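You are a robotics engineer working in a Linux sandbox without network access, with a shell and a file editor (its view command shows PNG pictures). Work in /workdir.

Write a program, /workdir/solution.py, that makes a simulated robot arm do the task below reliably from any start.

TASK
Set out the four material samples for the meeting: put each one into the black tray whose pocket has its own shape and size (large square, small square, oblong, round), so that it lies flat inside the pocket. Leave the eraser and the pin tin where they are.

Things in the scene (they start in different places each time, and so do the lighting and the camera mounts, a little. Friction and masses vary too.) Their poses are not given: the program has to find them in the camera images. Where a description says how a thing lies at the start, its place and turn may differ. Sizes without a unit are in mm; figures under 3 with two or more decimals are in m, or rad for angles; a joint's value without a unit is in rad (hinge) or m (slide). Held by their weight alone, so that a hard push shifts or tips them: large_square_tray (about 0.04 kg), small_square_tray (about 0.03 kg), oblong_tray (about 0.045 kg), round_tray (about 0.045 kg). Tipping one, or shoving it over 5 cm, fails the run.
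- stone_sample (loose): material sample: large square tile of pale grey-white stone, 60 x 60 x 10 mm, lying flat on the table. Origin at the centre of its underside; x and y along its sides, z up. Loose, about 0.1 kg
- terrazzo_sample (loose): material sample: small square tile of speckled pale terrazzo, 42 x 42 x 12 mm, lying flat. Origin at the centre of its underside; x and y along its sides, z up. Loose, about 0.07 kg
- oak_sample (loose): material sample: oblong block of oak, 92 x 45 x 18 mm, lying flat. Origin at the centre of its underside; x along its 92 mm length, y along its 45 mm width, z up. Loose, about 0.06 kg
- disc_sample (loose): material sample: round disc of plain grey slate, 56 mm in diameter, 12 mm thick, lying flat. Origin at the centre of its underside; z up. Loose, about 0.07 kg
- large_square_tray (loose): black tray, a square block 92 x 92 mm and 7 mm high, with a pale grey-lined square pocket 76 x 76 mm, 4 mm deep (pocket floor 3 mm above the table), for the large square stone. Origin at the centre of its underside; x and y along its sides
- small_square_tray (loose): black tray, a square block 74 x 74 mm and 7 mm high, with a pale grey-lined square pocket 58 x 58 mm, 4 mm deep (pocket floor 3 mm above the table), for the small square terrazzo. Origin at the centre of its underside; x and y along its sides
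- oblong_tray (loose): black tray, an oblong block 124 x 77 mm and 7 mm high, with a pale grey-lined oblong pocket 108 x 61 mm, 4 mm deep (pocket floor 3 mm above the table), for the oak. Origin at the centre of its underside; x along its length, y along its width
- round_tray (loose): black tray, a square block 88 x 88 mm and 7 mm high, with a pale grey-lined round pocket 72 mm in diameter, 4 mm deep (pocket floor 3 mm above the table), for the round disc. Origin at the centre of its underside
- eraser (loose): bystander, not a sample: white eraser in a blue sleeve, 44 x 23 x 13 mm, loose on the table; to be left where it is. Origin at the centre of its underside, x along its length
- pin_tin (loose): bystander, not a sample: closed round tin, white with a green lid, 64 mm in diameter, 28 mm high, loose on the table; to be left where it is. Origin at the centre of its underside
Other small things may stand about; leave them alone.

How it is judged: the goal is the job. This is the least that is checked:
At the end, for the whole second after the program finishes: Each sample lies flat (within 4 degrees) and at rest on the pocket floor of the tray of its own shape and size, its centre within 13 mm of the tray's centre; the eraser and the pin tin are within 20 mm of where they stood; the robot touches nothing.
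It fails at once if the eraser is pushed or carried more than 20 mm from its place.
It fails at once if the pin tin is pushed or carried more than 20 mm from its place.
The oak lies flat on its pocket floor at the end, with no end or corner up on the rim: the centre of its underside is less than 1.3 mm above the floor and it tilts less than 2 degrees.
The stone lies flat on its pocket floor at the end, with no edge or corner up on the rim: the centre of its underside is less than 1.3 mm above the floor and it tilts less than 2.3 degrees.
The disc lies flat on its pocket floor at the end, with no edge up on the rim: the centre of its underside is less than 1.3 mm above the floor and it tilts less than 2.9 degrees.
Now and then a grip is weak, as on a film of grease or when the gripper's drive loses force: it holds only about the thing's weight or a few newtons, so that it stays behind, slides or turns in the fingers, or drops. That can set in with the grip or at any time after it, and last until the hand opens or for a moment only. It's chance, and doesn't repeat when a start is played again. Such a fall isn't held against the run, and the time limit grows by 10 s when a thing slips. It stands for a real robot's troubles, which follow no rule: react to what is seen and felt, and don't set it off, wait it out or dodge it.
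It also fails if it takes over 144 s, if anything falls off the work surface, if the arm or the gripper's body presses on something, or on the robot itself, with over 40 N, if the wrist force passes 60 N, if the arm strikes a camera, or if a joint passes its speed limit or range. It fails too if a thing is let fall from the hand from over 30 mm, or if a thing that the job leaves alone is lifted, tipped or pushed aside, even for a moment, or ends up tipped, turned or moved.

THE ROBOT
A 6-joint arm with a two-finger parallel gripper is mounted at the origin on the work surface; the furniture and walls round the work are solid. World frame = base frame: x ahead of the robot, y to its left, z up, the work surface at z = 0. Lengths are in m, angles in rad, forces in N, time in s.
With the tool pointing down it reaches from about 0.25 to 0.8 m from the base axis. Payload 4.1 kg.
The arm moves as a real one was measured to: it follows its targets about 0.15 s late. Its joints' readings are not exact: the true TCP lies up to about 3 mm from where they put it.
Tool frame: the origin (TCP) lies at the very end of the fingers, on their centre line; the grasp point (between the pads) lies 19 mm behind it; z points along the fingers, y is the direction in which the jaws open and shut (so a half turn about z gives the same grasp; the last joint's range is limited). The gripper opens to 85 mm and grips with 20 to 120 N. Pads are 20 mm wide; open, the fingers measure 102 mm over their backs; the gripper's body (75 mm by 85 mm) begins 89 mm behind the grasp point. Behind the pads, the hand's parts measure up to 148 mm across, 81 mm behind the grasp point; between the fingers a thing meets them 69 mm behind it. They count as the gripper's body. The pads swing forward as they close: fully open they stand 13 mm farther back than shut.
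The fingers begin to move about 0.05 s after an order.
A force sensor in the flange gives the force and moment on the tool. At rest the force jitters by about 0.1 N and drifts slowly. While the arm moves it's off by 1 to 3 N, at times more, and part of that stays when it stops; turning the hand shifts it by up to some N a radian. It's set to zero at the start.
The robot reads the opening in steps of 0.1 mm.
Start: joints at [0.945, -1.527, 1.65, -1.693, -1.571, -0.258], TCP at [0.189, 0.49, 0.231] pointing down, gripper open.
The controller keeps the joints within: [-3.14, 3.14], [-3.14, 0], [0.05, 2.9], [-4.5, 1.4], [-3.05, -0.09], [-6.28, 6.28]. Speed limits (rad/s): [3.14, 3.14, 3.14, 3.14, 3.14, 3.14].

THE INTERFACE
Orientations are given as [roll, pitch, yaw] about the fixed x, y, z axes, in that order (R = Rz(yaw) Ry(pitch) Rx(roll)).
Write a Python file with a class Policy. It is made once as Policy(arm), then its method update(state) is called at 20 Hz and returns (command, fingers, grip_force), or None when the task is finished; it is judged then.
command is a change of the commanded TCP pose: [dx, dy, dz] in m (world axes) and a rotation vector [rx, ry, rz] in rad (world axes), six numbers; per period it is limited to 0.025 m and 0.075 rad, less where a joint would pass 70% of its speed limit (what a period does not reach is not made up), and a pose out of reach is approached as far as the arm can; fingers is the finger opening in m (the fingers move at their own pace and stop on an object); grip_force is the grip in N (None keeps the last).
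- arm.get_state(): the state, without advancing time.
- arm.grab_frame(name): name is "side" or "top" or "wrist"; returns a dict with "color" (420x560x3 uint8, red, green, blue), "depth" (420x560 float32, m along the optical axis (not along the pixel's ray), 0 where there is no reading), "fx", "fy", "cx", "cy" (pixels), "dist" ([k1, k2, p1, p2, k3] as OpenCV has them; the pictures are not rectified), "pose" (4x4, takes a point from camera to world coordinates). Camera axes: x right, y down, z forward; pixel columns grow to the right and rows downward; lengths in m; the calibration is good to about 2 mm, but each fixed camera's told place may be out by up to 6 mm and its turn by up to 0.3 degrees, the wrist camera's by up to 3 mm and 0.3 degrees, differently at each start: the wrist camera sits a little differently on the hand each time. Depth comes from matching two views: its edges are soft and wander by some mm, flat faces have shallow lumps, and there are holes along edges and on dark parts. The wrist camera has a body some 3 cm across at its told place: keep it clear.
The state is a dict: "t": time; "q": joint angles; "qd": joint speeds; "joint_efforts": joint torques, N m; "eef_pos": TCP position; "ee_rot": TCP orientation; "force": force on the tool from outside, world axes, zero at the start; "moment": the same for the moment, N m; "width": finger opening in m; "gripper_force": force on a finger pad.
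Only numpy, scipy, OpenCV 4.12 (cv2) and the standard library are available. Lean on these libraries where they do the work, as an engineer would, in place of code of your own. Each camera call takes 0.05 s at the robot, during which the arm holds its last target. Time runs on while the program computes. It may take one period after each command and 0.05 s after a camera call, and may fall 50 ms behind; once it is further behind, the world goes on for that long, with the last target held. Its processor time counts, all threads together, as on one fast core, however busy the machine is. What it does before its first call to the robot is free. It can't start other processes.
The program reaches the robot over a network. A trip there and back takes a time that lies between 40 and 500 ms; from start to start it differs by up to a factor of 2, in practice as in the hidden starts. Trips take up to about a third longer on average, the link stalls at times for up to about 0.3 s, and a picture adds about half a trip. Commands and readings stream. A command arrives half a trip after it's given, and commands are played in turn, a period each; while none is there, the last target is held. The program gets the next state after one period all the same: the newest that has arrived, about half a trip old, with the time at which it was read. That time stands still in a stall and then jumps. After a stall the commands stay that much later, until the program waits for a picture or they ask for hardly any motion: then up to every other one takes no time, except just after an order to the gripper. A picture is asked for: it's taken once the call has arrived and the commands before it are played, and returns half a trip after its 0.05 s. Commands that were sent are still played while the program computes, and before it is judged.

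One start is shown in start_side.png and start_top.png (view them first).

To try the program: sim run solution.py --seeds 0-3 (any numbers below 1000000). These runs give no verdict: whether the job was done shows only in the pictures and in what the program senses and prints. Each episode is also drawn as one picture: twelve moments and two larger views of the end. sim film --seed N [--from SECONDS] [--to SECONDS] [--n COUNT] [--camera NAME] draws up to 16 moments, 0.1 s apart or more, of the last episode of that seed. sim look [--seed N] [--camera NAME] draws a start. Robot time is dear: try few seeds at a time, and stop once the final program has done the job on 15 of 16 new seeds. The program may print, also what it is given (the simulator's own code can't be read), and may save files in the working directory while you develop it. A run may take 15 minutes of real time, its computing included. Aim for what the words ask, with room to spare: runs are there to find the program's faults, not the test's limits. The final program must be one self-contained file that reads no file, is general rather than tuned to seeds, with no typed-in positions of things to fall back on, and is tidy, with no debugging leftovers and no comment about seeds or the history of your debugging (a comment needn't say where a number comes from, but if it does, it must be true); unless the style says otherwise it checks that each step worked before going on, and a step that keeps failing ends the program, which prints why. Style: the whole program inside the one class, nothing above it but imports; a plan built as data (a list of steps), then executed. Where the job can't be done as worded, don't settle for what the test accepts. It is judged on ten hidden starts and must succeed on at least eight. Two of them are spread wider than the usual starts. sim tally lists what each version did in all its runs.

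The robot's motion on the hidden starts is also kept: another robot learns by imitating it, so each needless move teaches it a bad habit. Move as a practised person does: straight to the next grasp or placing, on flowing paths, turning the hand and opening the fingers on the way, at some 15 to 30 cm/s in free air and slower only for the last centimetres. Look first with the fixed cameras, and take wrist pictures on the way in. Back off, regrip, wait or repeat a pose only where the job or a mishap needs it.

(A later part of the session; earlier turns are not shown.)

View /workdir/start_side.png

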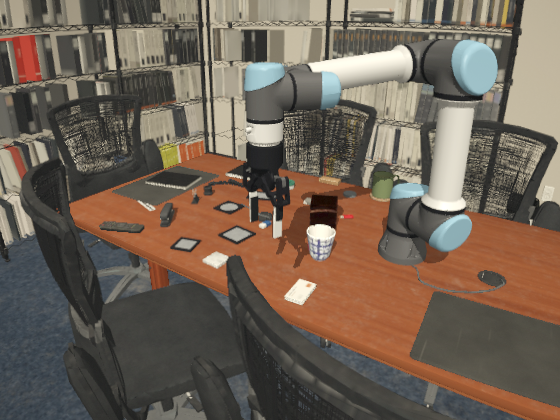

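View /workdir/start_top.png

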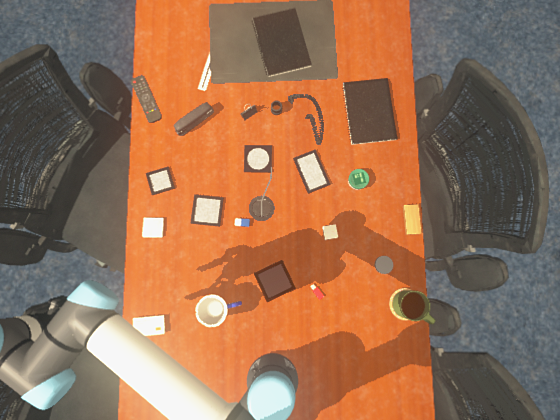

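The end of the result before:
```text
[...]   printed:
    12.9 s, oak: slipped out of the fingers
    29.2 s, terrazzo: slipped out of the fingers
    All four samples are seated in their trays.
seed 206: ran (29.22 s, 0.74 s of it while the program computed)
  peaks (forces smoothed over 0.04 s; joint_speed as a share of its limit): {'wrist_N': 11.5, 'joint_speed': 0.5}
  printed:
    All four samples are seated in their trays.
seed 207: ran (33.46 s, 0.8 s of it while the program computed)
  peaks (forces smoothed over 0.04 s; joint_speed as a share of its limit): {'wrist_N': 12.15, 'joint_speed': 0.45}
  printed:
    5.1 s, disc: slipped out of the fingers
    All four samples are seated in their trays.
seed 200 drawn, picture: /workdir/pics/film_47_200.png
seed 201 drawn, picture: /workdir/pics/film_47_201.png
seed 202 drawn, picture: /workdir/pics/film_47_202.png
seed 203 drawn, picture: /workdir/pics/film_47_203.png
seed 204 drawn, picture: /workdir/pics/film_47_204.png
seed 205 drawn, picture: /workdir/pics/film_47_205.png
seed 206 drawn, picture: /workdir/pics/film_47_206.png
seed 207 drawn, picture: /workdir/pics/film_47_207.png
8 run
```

```bash
cd /workdir; sim run solution.py --seeds 208-215 | tee o.txt | grep -v -e printed -e drawn; python3 - <<'E'
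import cv2,glob,numpy as np
for n,rg in enumerate((range(200,208),range(208,216))):
    ims=[]
    for s in rg:
        a=cv2.imread(glob.glob('pics/film_*_%d.png'%s)[0])[675:]
        b=np.hstack([cv2.resize(a[60:390,130:460],(440,440)),cv2.resize(a[110:340,720:1060],(650,440),interpolation=cv2.INTER_CUBIC)])
        b=cv2.convertScaleAbs(b,alpha=1.6);cv2.putText(b,str(s),(5,25),0,.8,(255,255,255),2);ims.append(b)
    cv2.imwrite('e%d.png'%n,np.vstack([np.hstack(ims[i:i+2]) for i in range(0,8,2)]))
E
sim tally | tail -8
```

View /workdir/e0.png

View /workdir/e1.png

```text
seed 208: ran (27.31 s, 0.82 s of it while the program computed)
  peaks (forces smoothed over 0.04 s; joint_speed as a share of its limit): {'wrist_N': 19.25, 'joint_speed': 0.45}
    All four samples are seated in their trays.
seed 209: ran (33.63 s, 0.83 s of it while the program computed)
  peaks (forces smoothed over 0.04 s; joint_speed as a share of its limit): {'wrist_N': 15.15, 'joint_speed': 0.24}
    All four samples are seated in their trays.
seed 210: ran (34.43 s, 0.76 s of it while the program computed)
  peaks (forces smoothed over 0.04 s; joint_speed as a share of its limit): {'wrist_N': 16.71, 'joint_speed': 0.45}
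    All four samples are seated in their trays.
seed 211: ran (40.23 s, 1.32 s of it while the program computed)
  peaks (forces smoothed over 0.04 s; joint_speed as a share of its limit): {'wrist_N': 14.17, 'joint_speed': 0.37}
    27.4 s, oak: slipped out of the fingers
    30.7 s, oak: slipped out of the fingers
    All four samples are seated in their trays.
seed 212: ran (28.03 s, 0.74 s of it while the program computed)
  peaks (forces smoothed over 0.04 s; joint_speed as a share of its limit): {'wrist_N': 9.53, 'joint_speed': 0.5}
    All four samples are seated in their trays.
seed 213: ran (29.36 s, 0.79 s of it while the program computed)
  peaks (forces smoothed over 0.04 s; joint_speed as a share of its limit): {'wrist_N': 11.48, 'joint_speed': 0.5}
    All four samples are seated in their trays.
seed 214: ran (30.16 s, 0.68 s of it while the program computed)
  peaks (forces smoothed over 0.04 s; joint_speed as a share of its limit): {'wrist_N': 12.53, 'joint_speed': 0.43}
    All four samples are seated in their trays.
seed 215: ran (32.45 s, 0.86 s of it while the program computed)
  peaks (forces smoothed over 0.04 s; joint_speed as a share of its limit): {'wrist_N': 16.03, 'joint_speed': 0.51}
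    All four samples are seated in their trays.
8 run
version 2, exp1.py: 4 runs, on seeds 0-3; peak wrist force 60 N, highest fall 0 mm, largest shift of a thing to be left alone 0 mm
version 3, dev.py: 2 runs, on seeds 0-1; peak wrist force 25 N, highest fall 0 mm, largest shift of a thing to be left alone 0 mm
version 4, dev.py: 8 runs, on seeds 2-9; peak wrist force 20 N, highest fall 0 mm, largest shift of a thing to be left alone 0 mm
version 5, dev.py: 2 runs, on seeds 5,8; peak wrist force 14 N, highest fall 0 mm, largest shift of a thing to be left alone 0 mm
version 6, devi.py: 4 runs, on seeds 10-13; peak wrist force 19 N, highest fall 47 mm, largest shift of a thing to be left alone 0 mm
version 7, dev.py: 6 runs, on seeds 14-19; peak wrist force 20 N, highest fall 0 mm, largest shift of a thing to be left alone 0 mm
version 8, devi.py: 1 runs, on seeds 20; peak wrist force 15 N, highest fall 0 mm, largest shift of a thing to be left alone 0 mm
version 9, solution.py as it stands: 16 runs, on seeds 200-215; peak wrist force 19 N, highest fall 30 mm, largest shift of a thing to be left alone 0 mm
```

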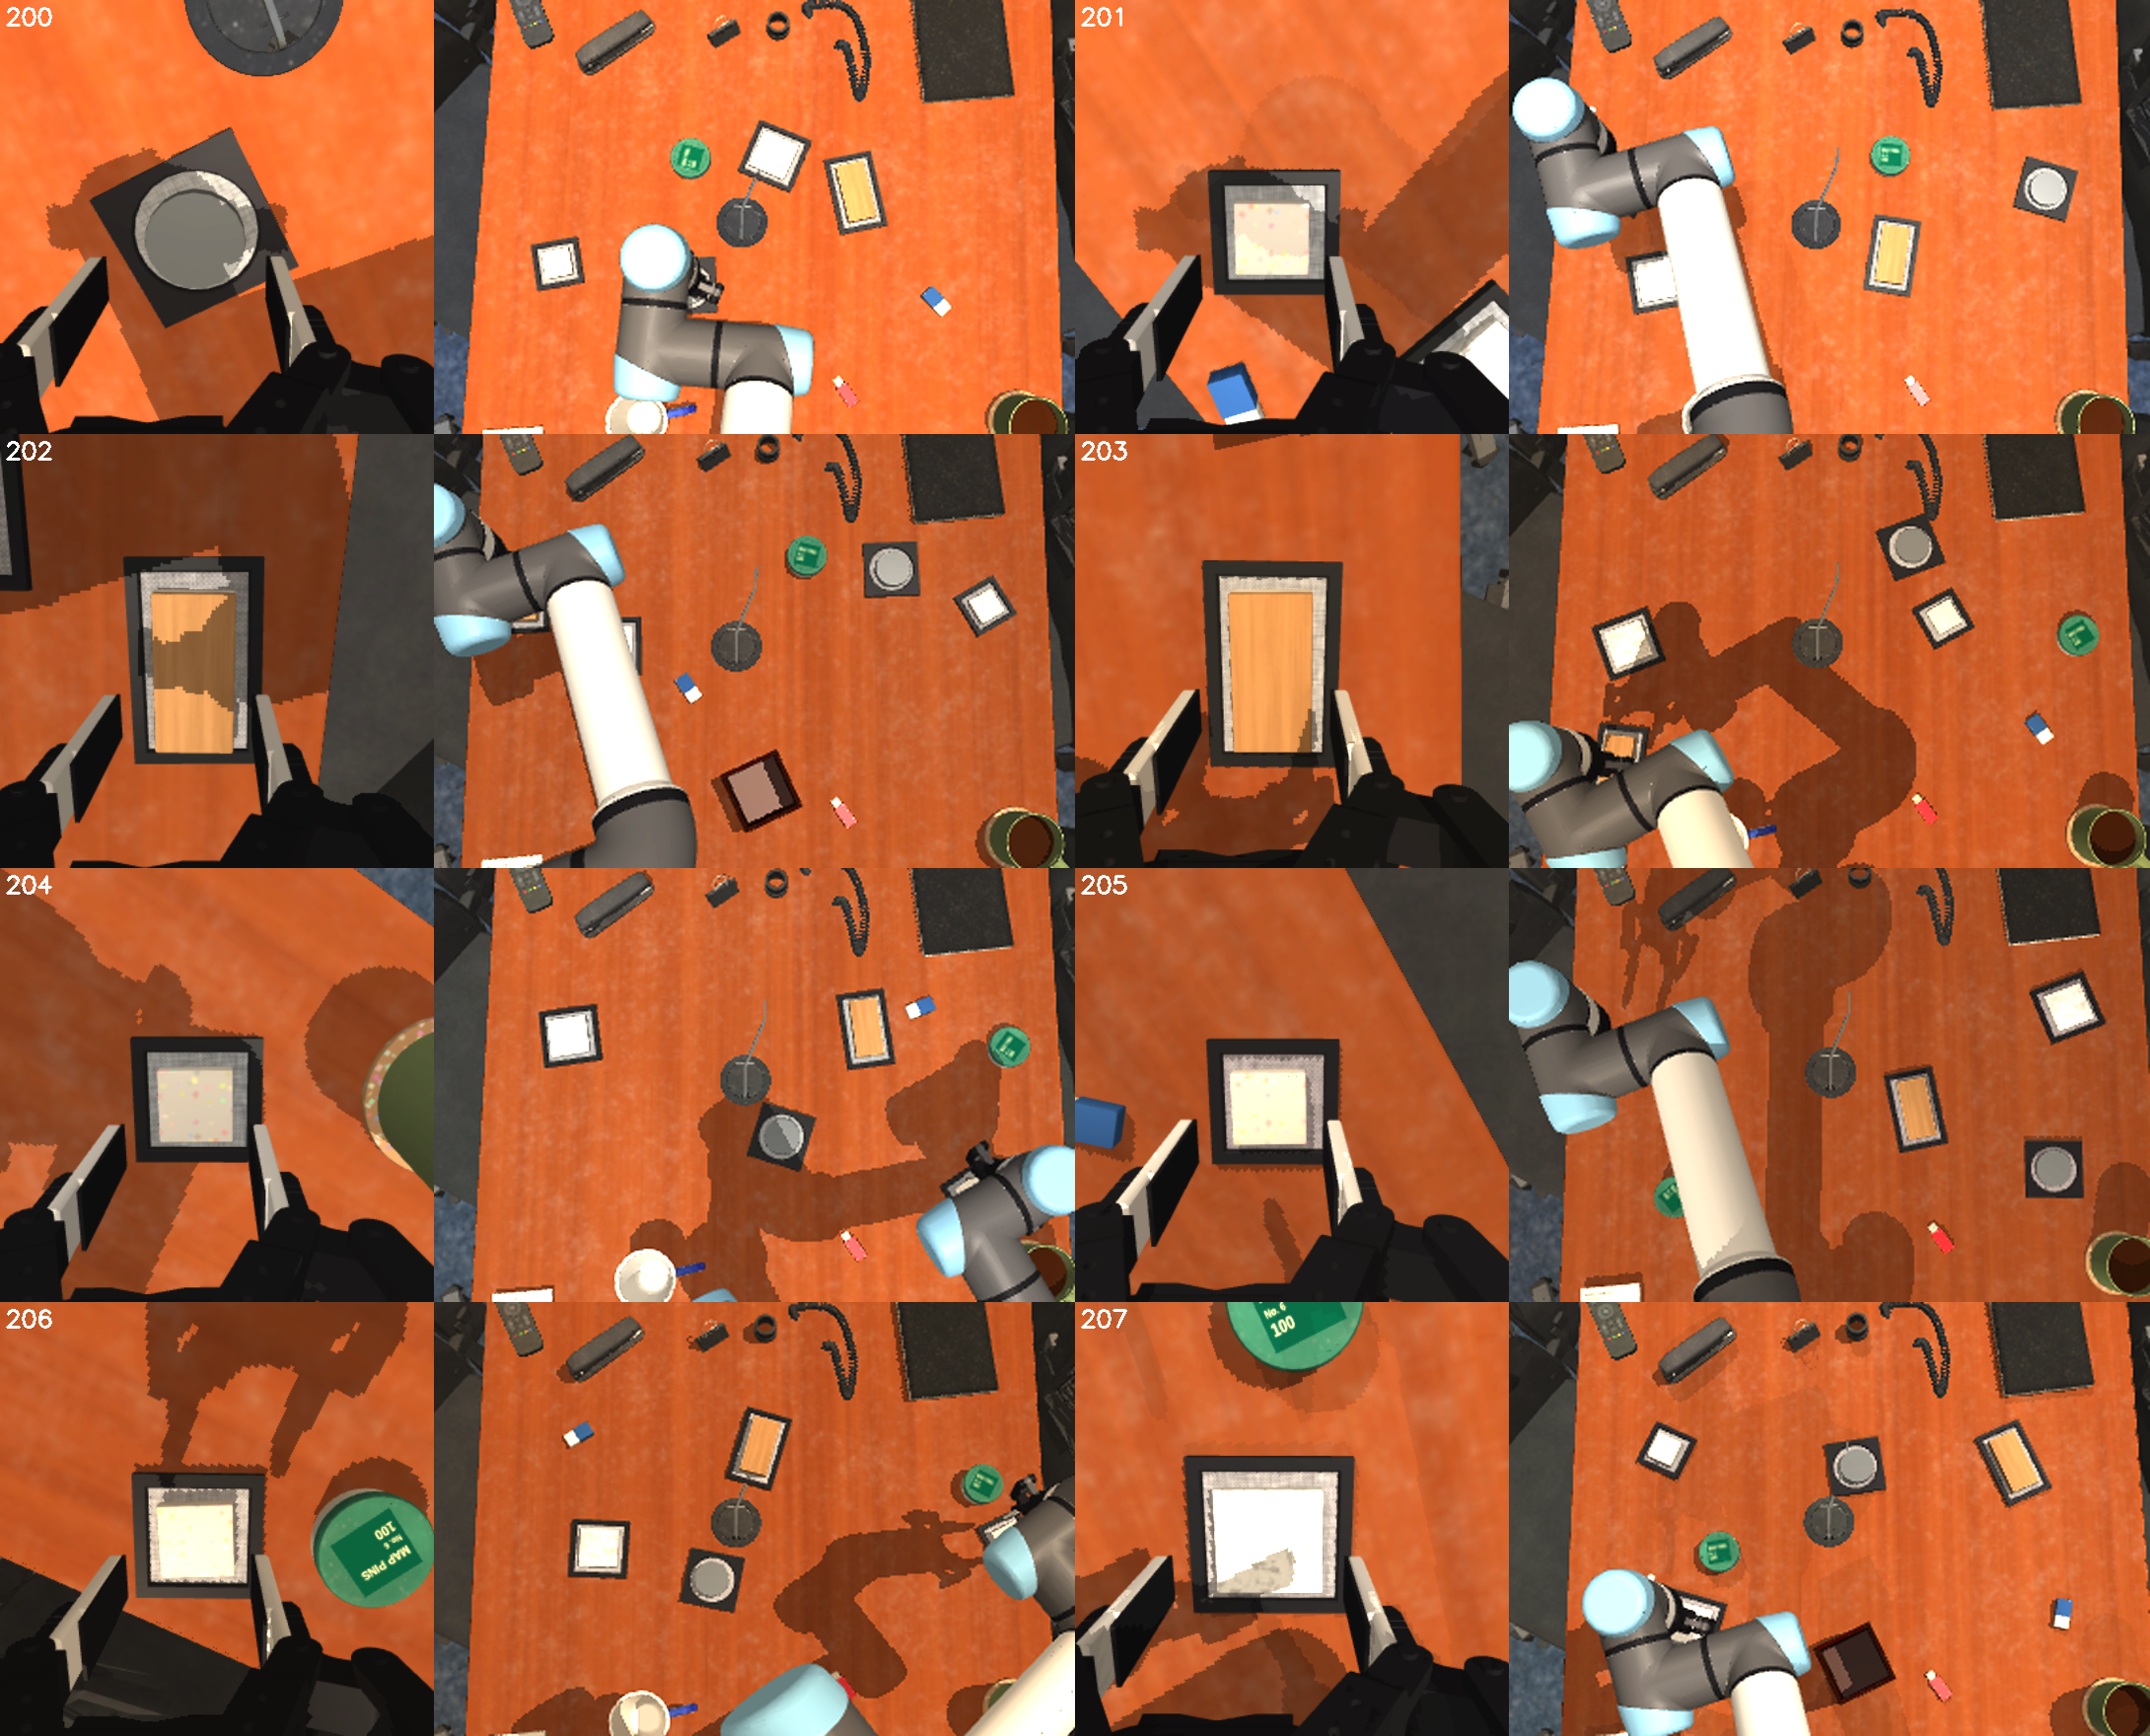

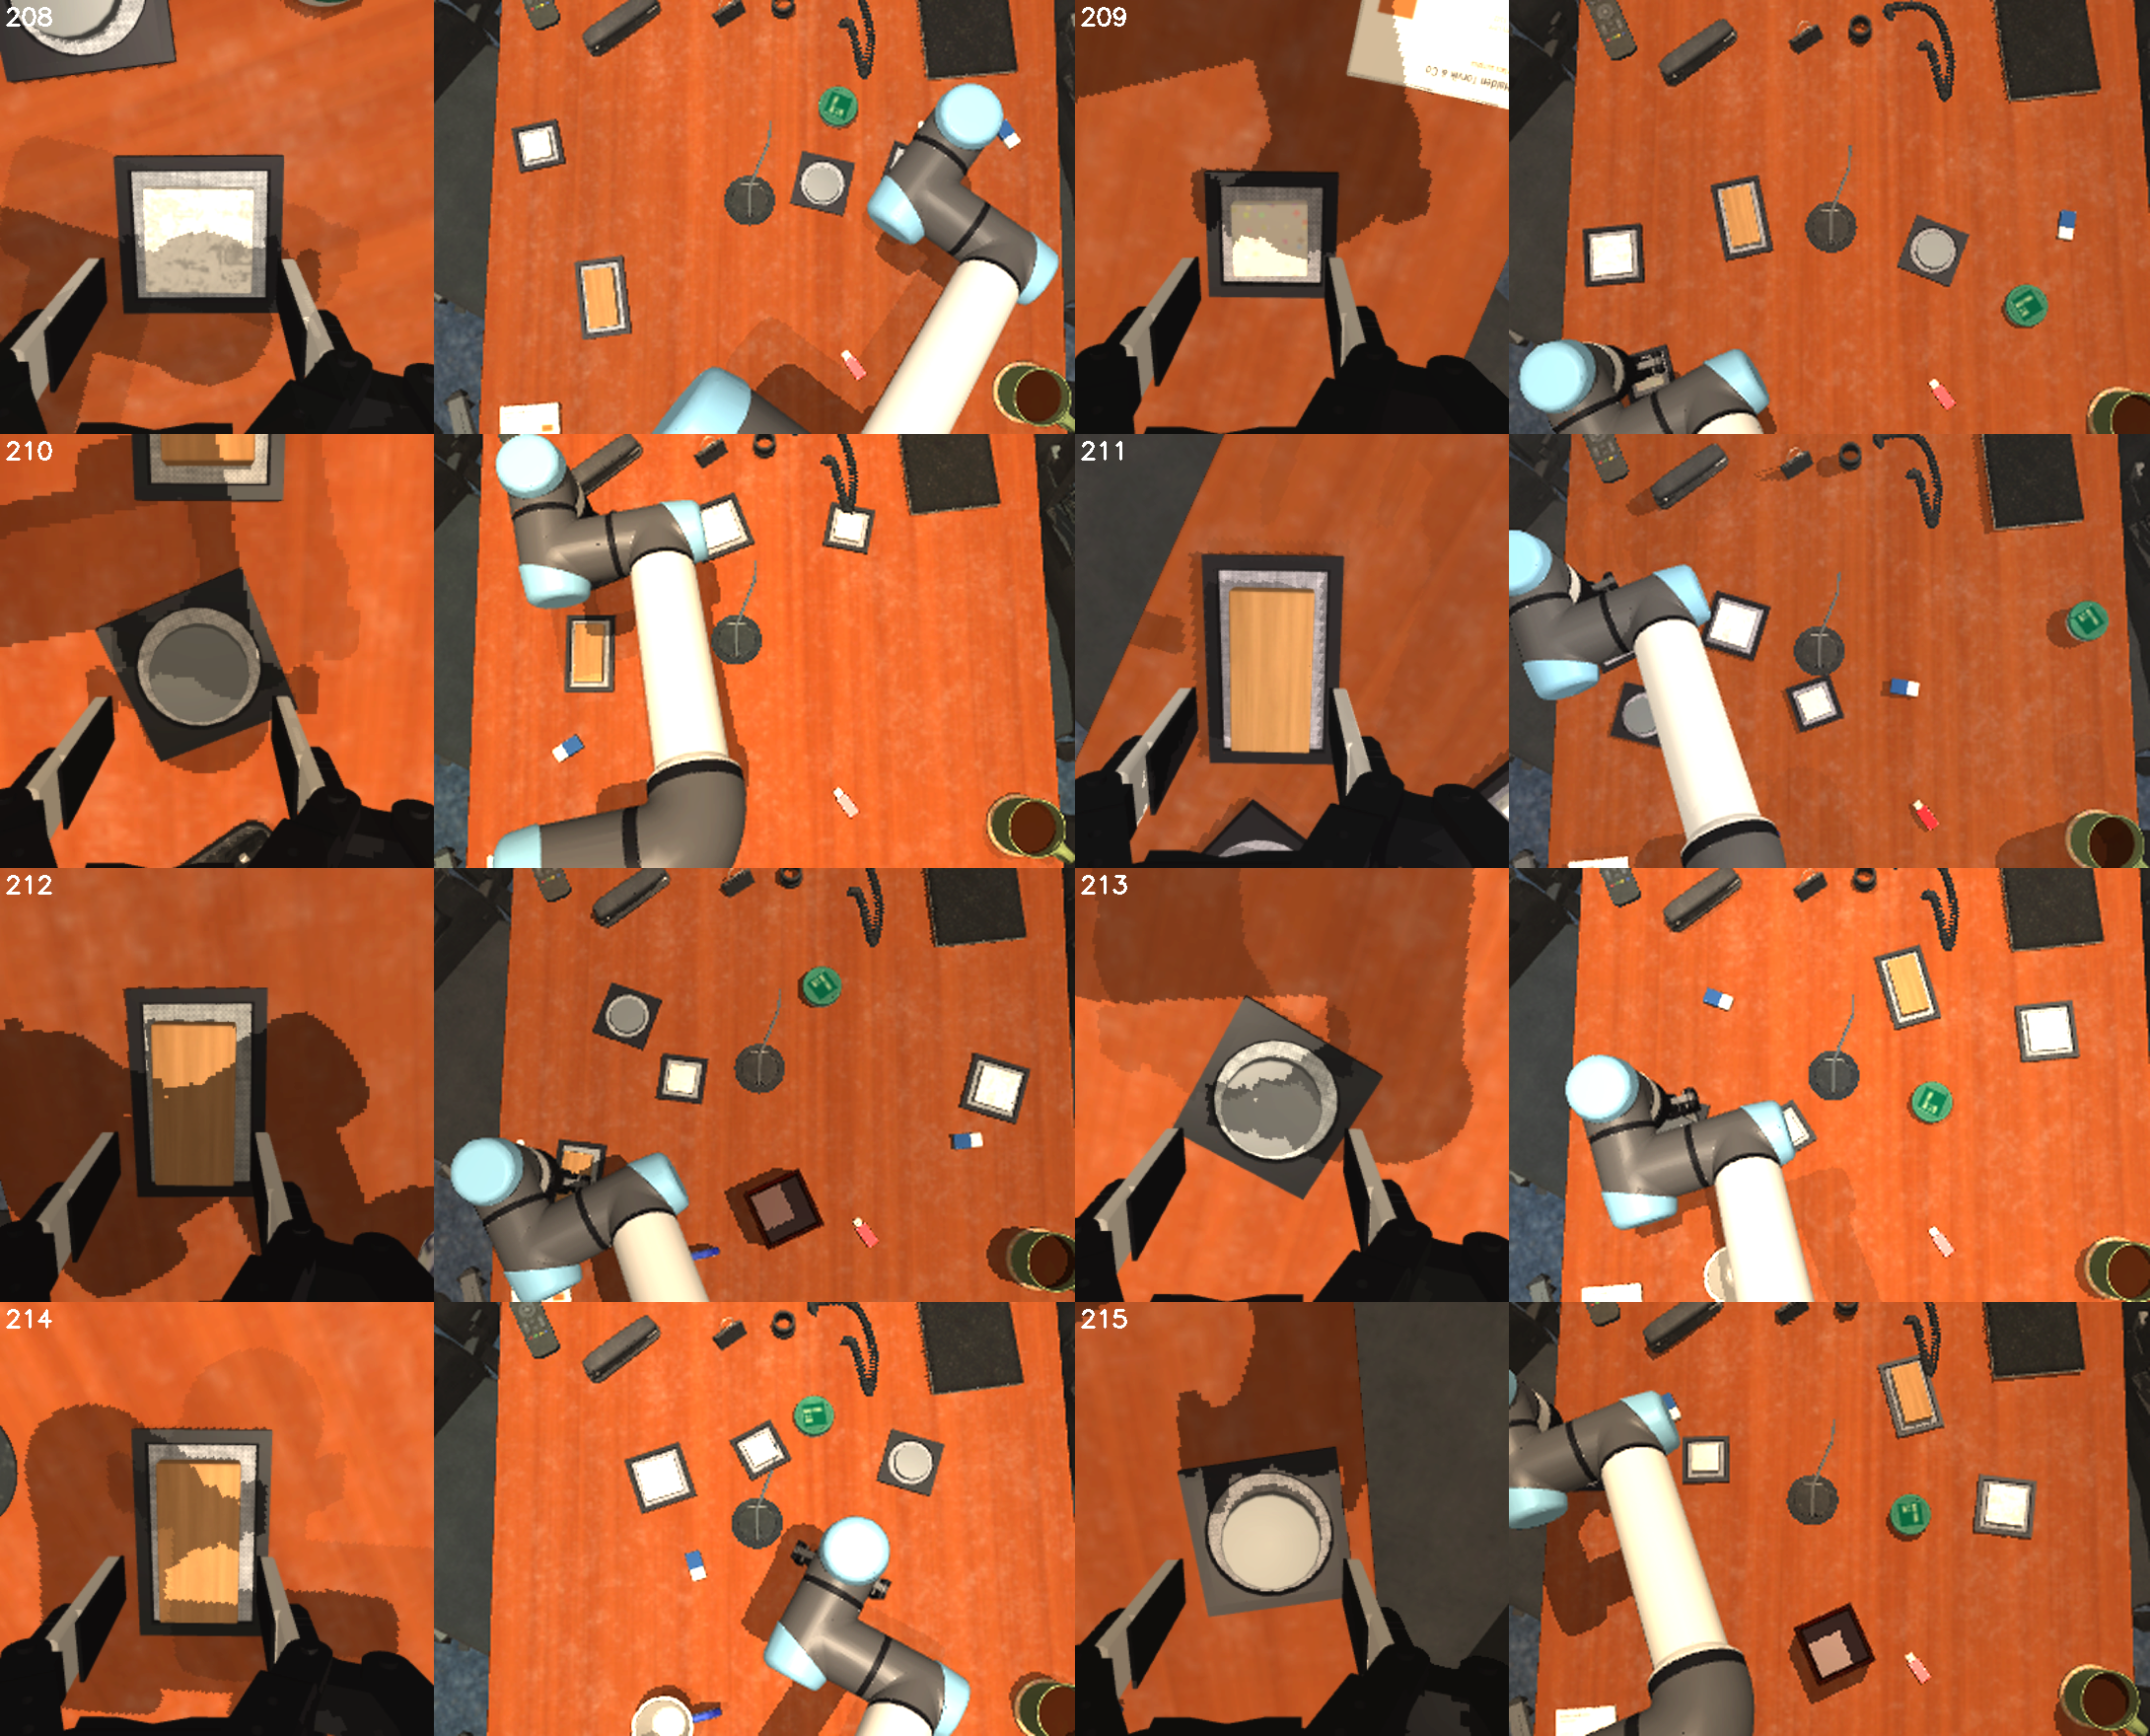

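```bash
cd /workdir; i=0; for a in "201 5.2 6.3" "203 4.6 5.7" "203 7.9 9.0" "205 12.0 13.1" "205 28.3 29.4" "207 4.2 5.3" "211 26.5 27.6" "211 29.8 30.9"; do set -- $a; f=$(sim film --seed $1 --from $2 --to $3 --n 12 --camera wrist | grep -o '/workdir[^ ]*png'); cp $f f$i.png; i=$((i+1)); done; python3 -c "
import cv2,numpy as np
im=[cv2.imread('f%d.png'%i) for i in range(8)];print(im[0].shape)
im=[cv2.convertScaleAbs(cv2.resize(a,(1000,int(a.shape[0]*1000/a.shape[1]))),alpha=1.5) for a in im]
cv2.imwrite('m.png',np.vstack([np.hstack(im[i:i+2]) for i in range(0,8,2)]))"
```

View /workdir/m.png

```text
(675, 1200, 3)
```

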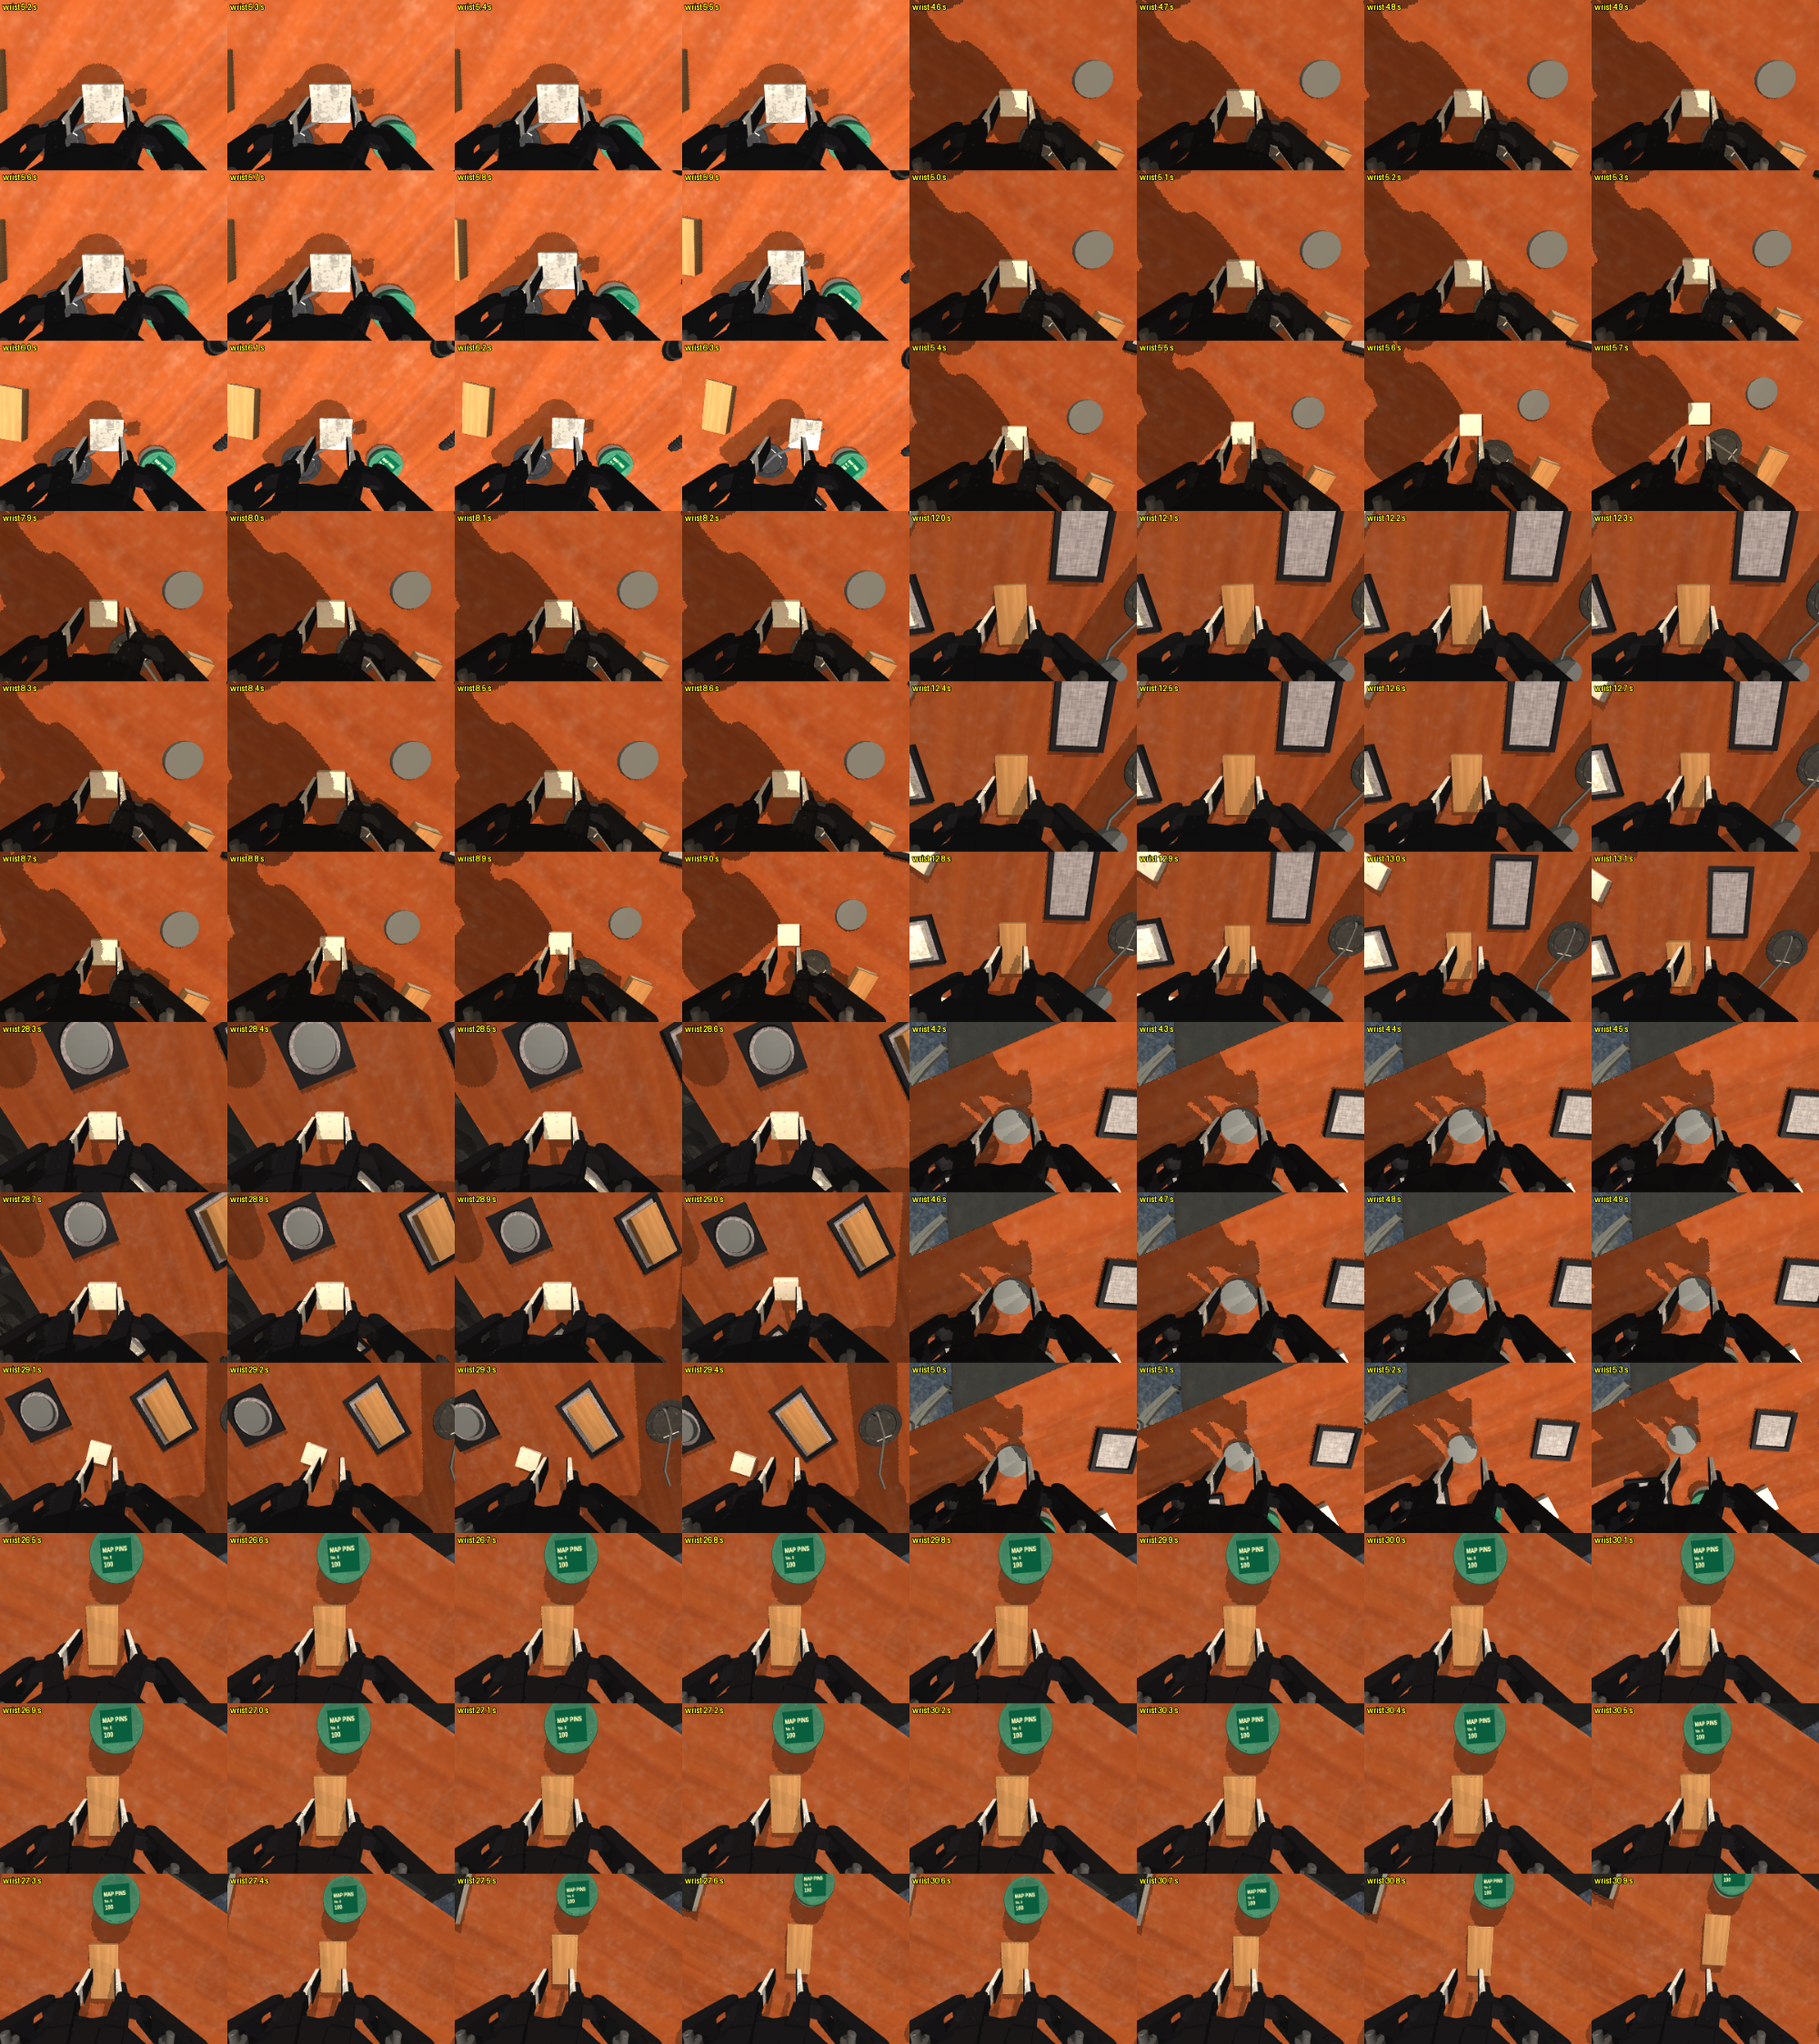

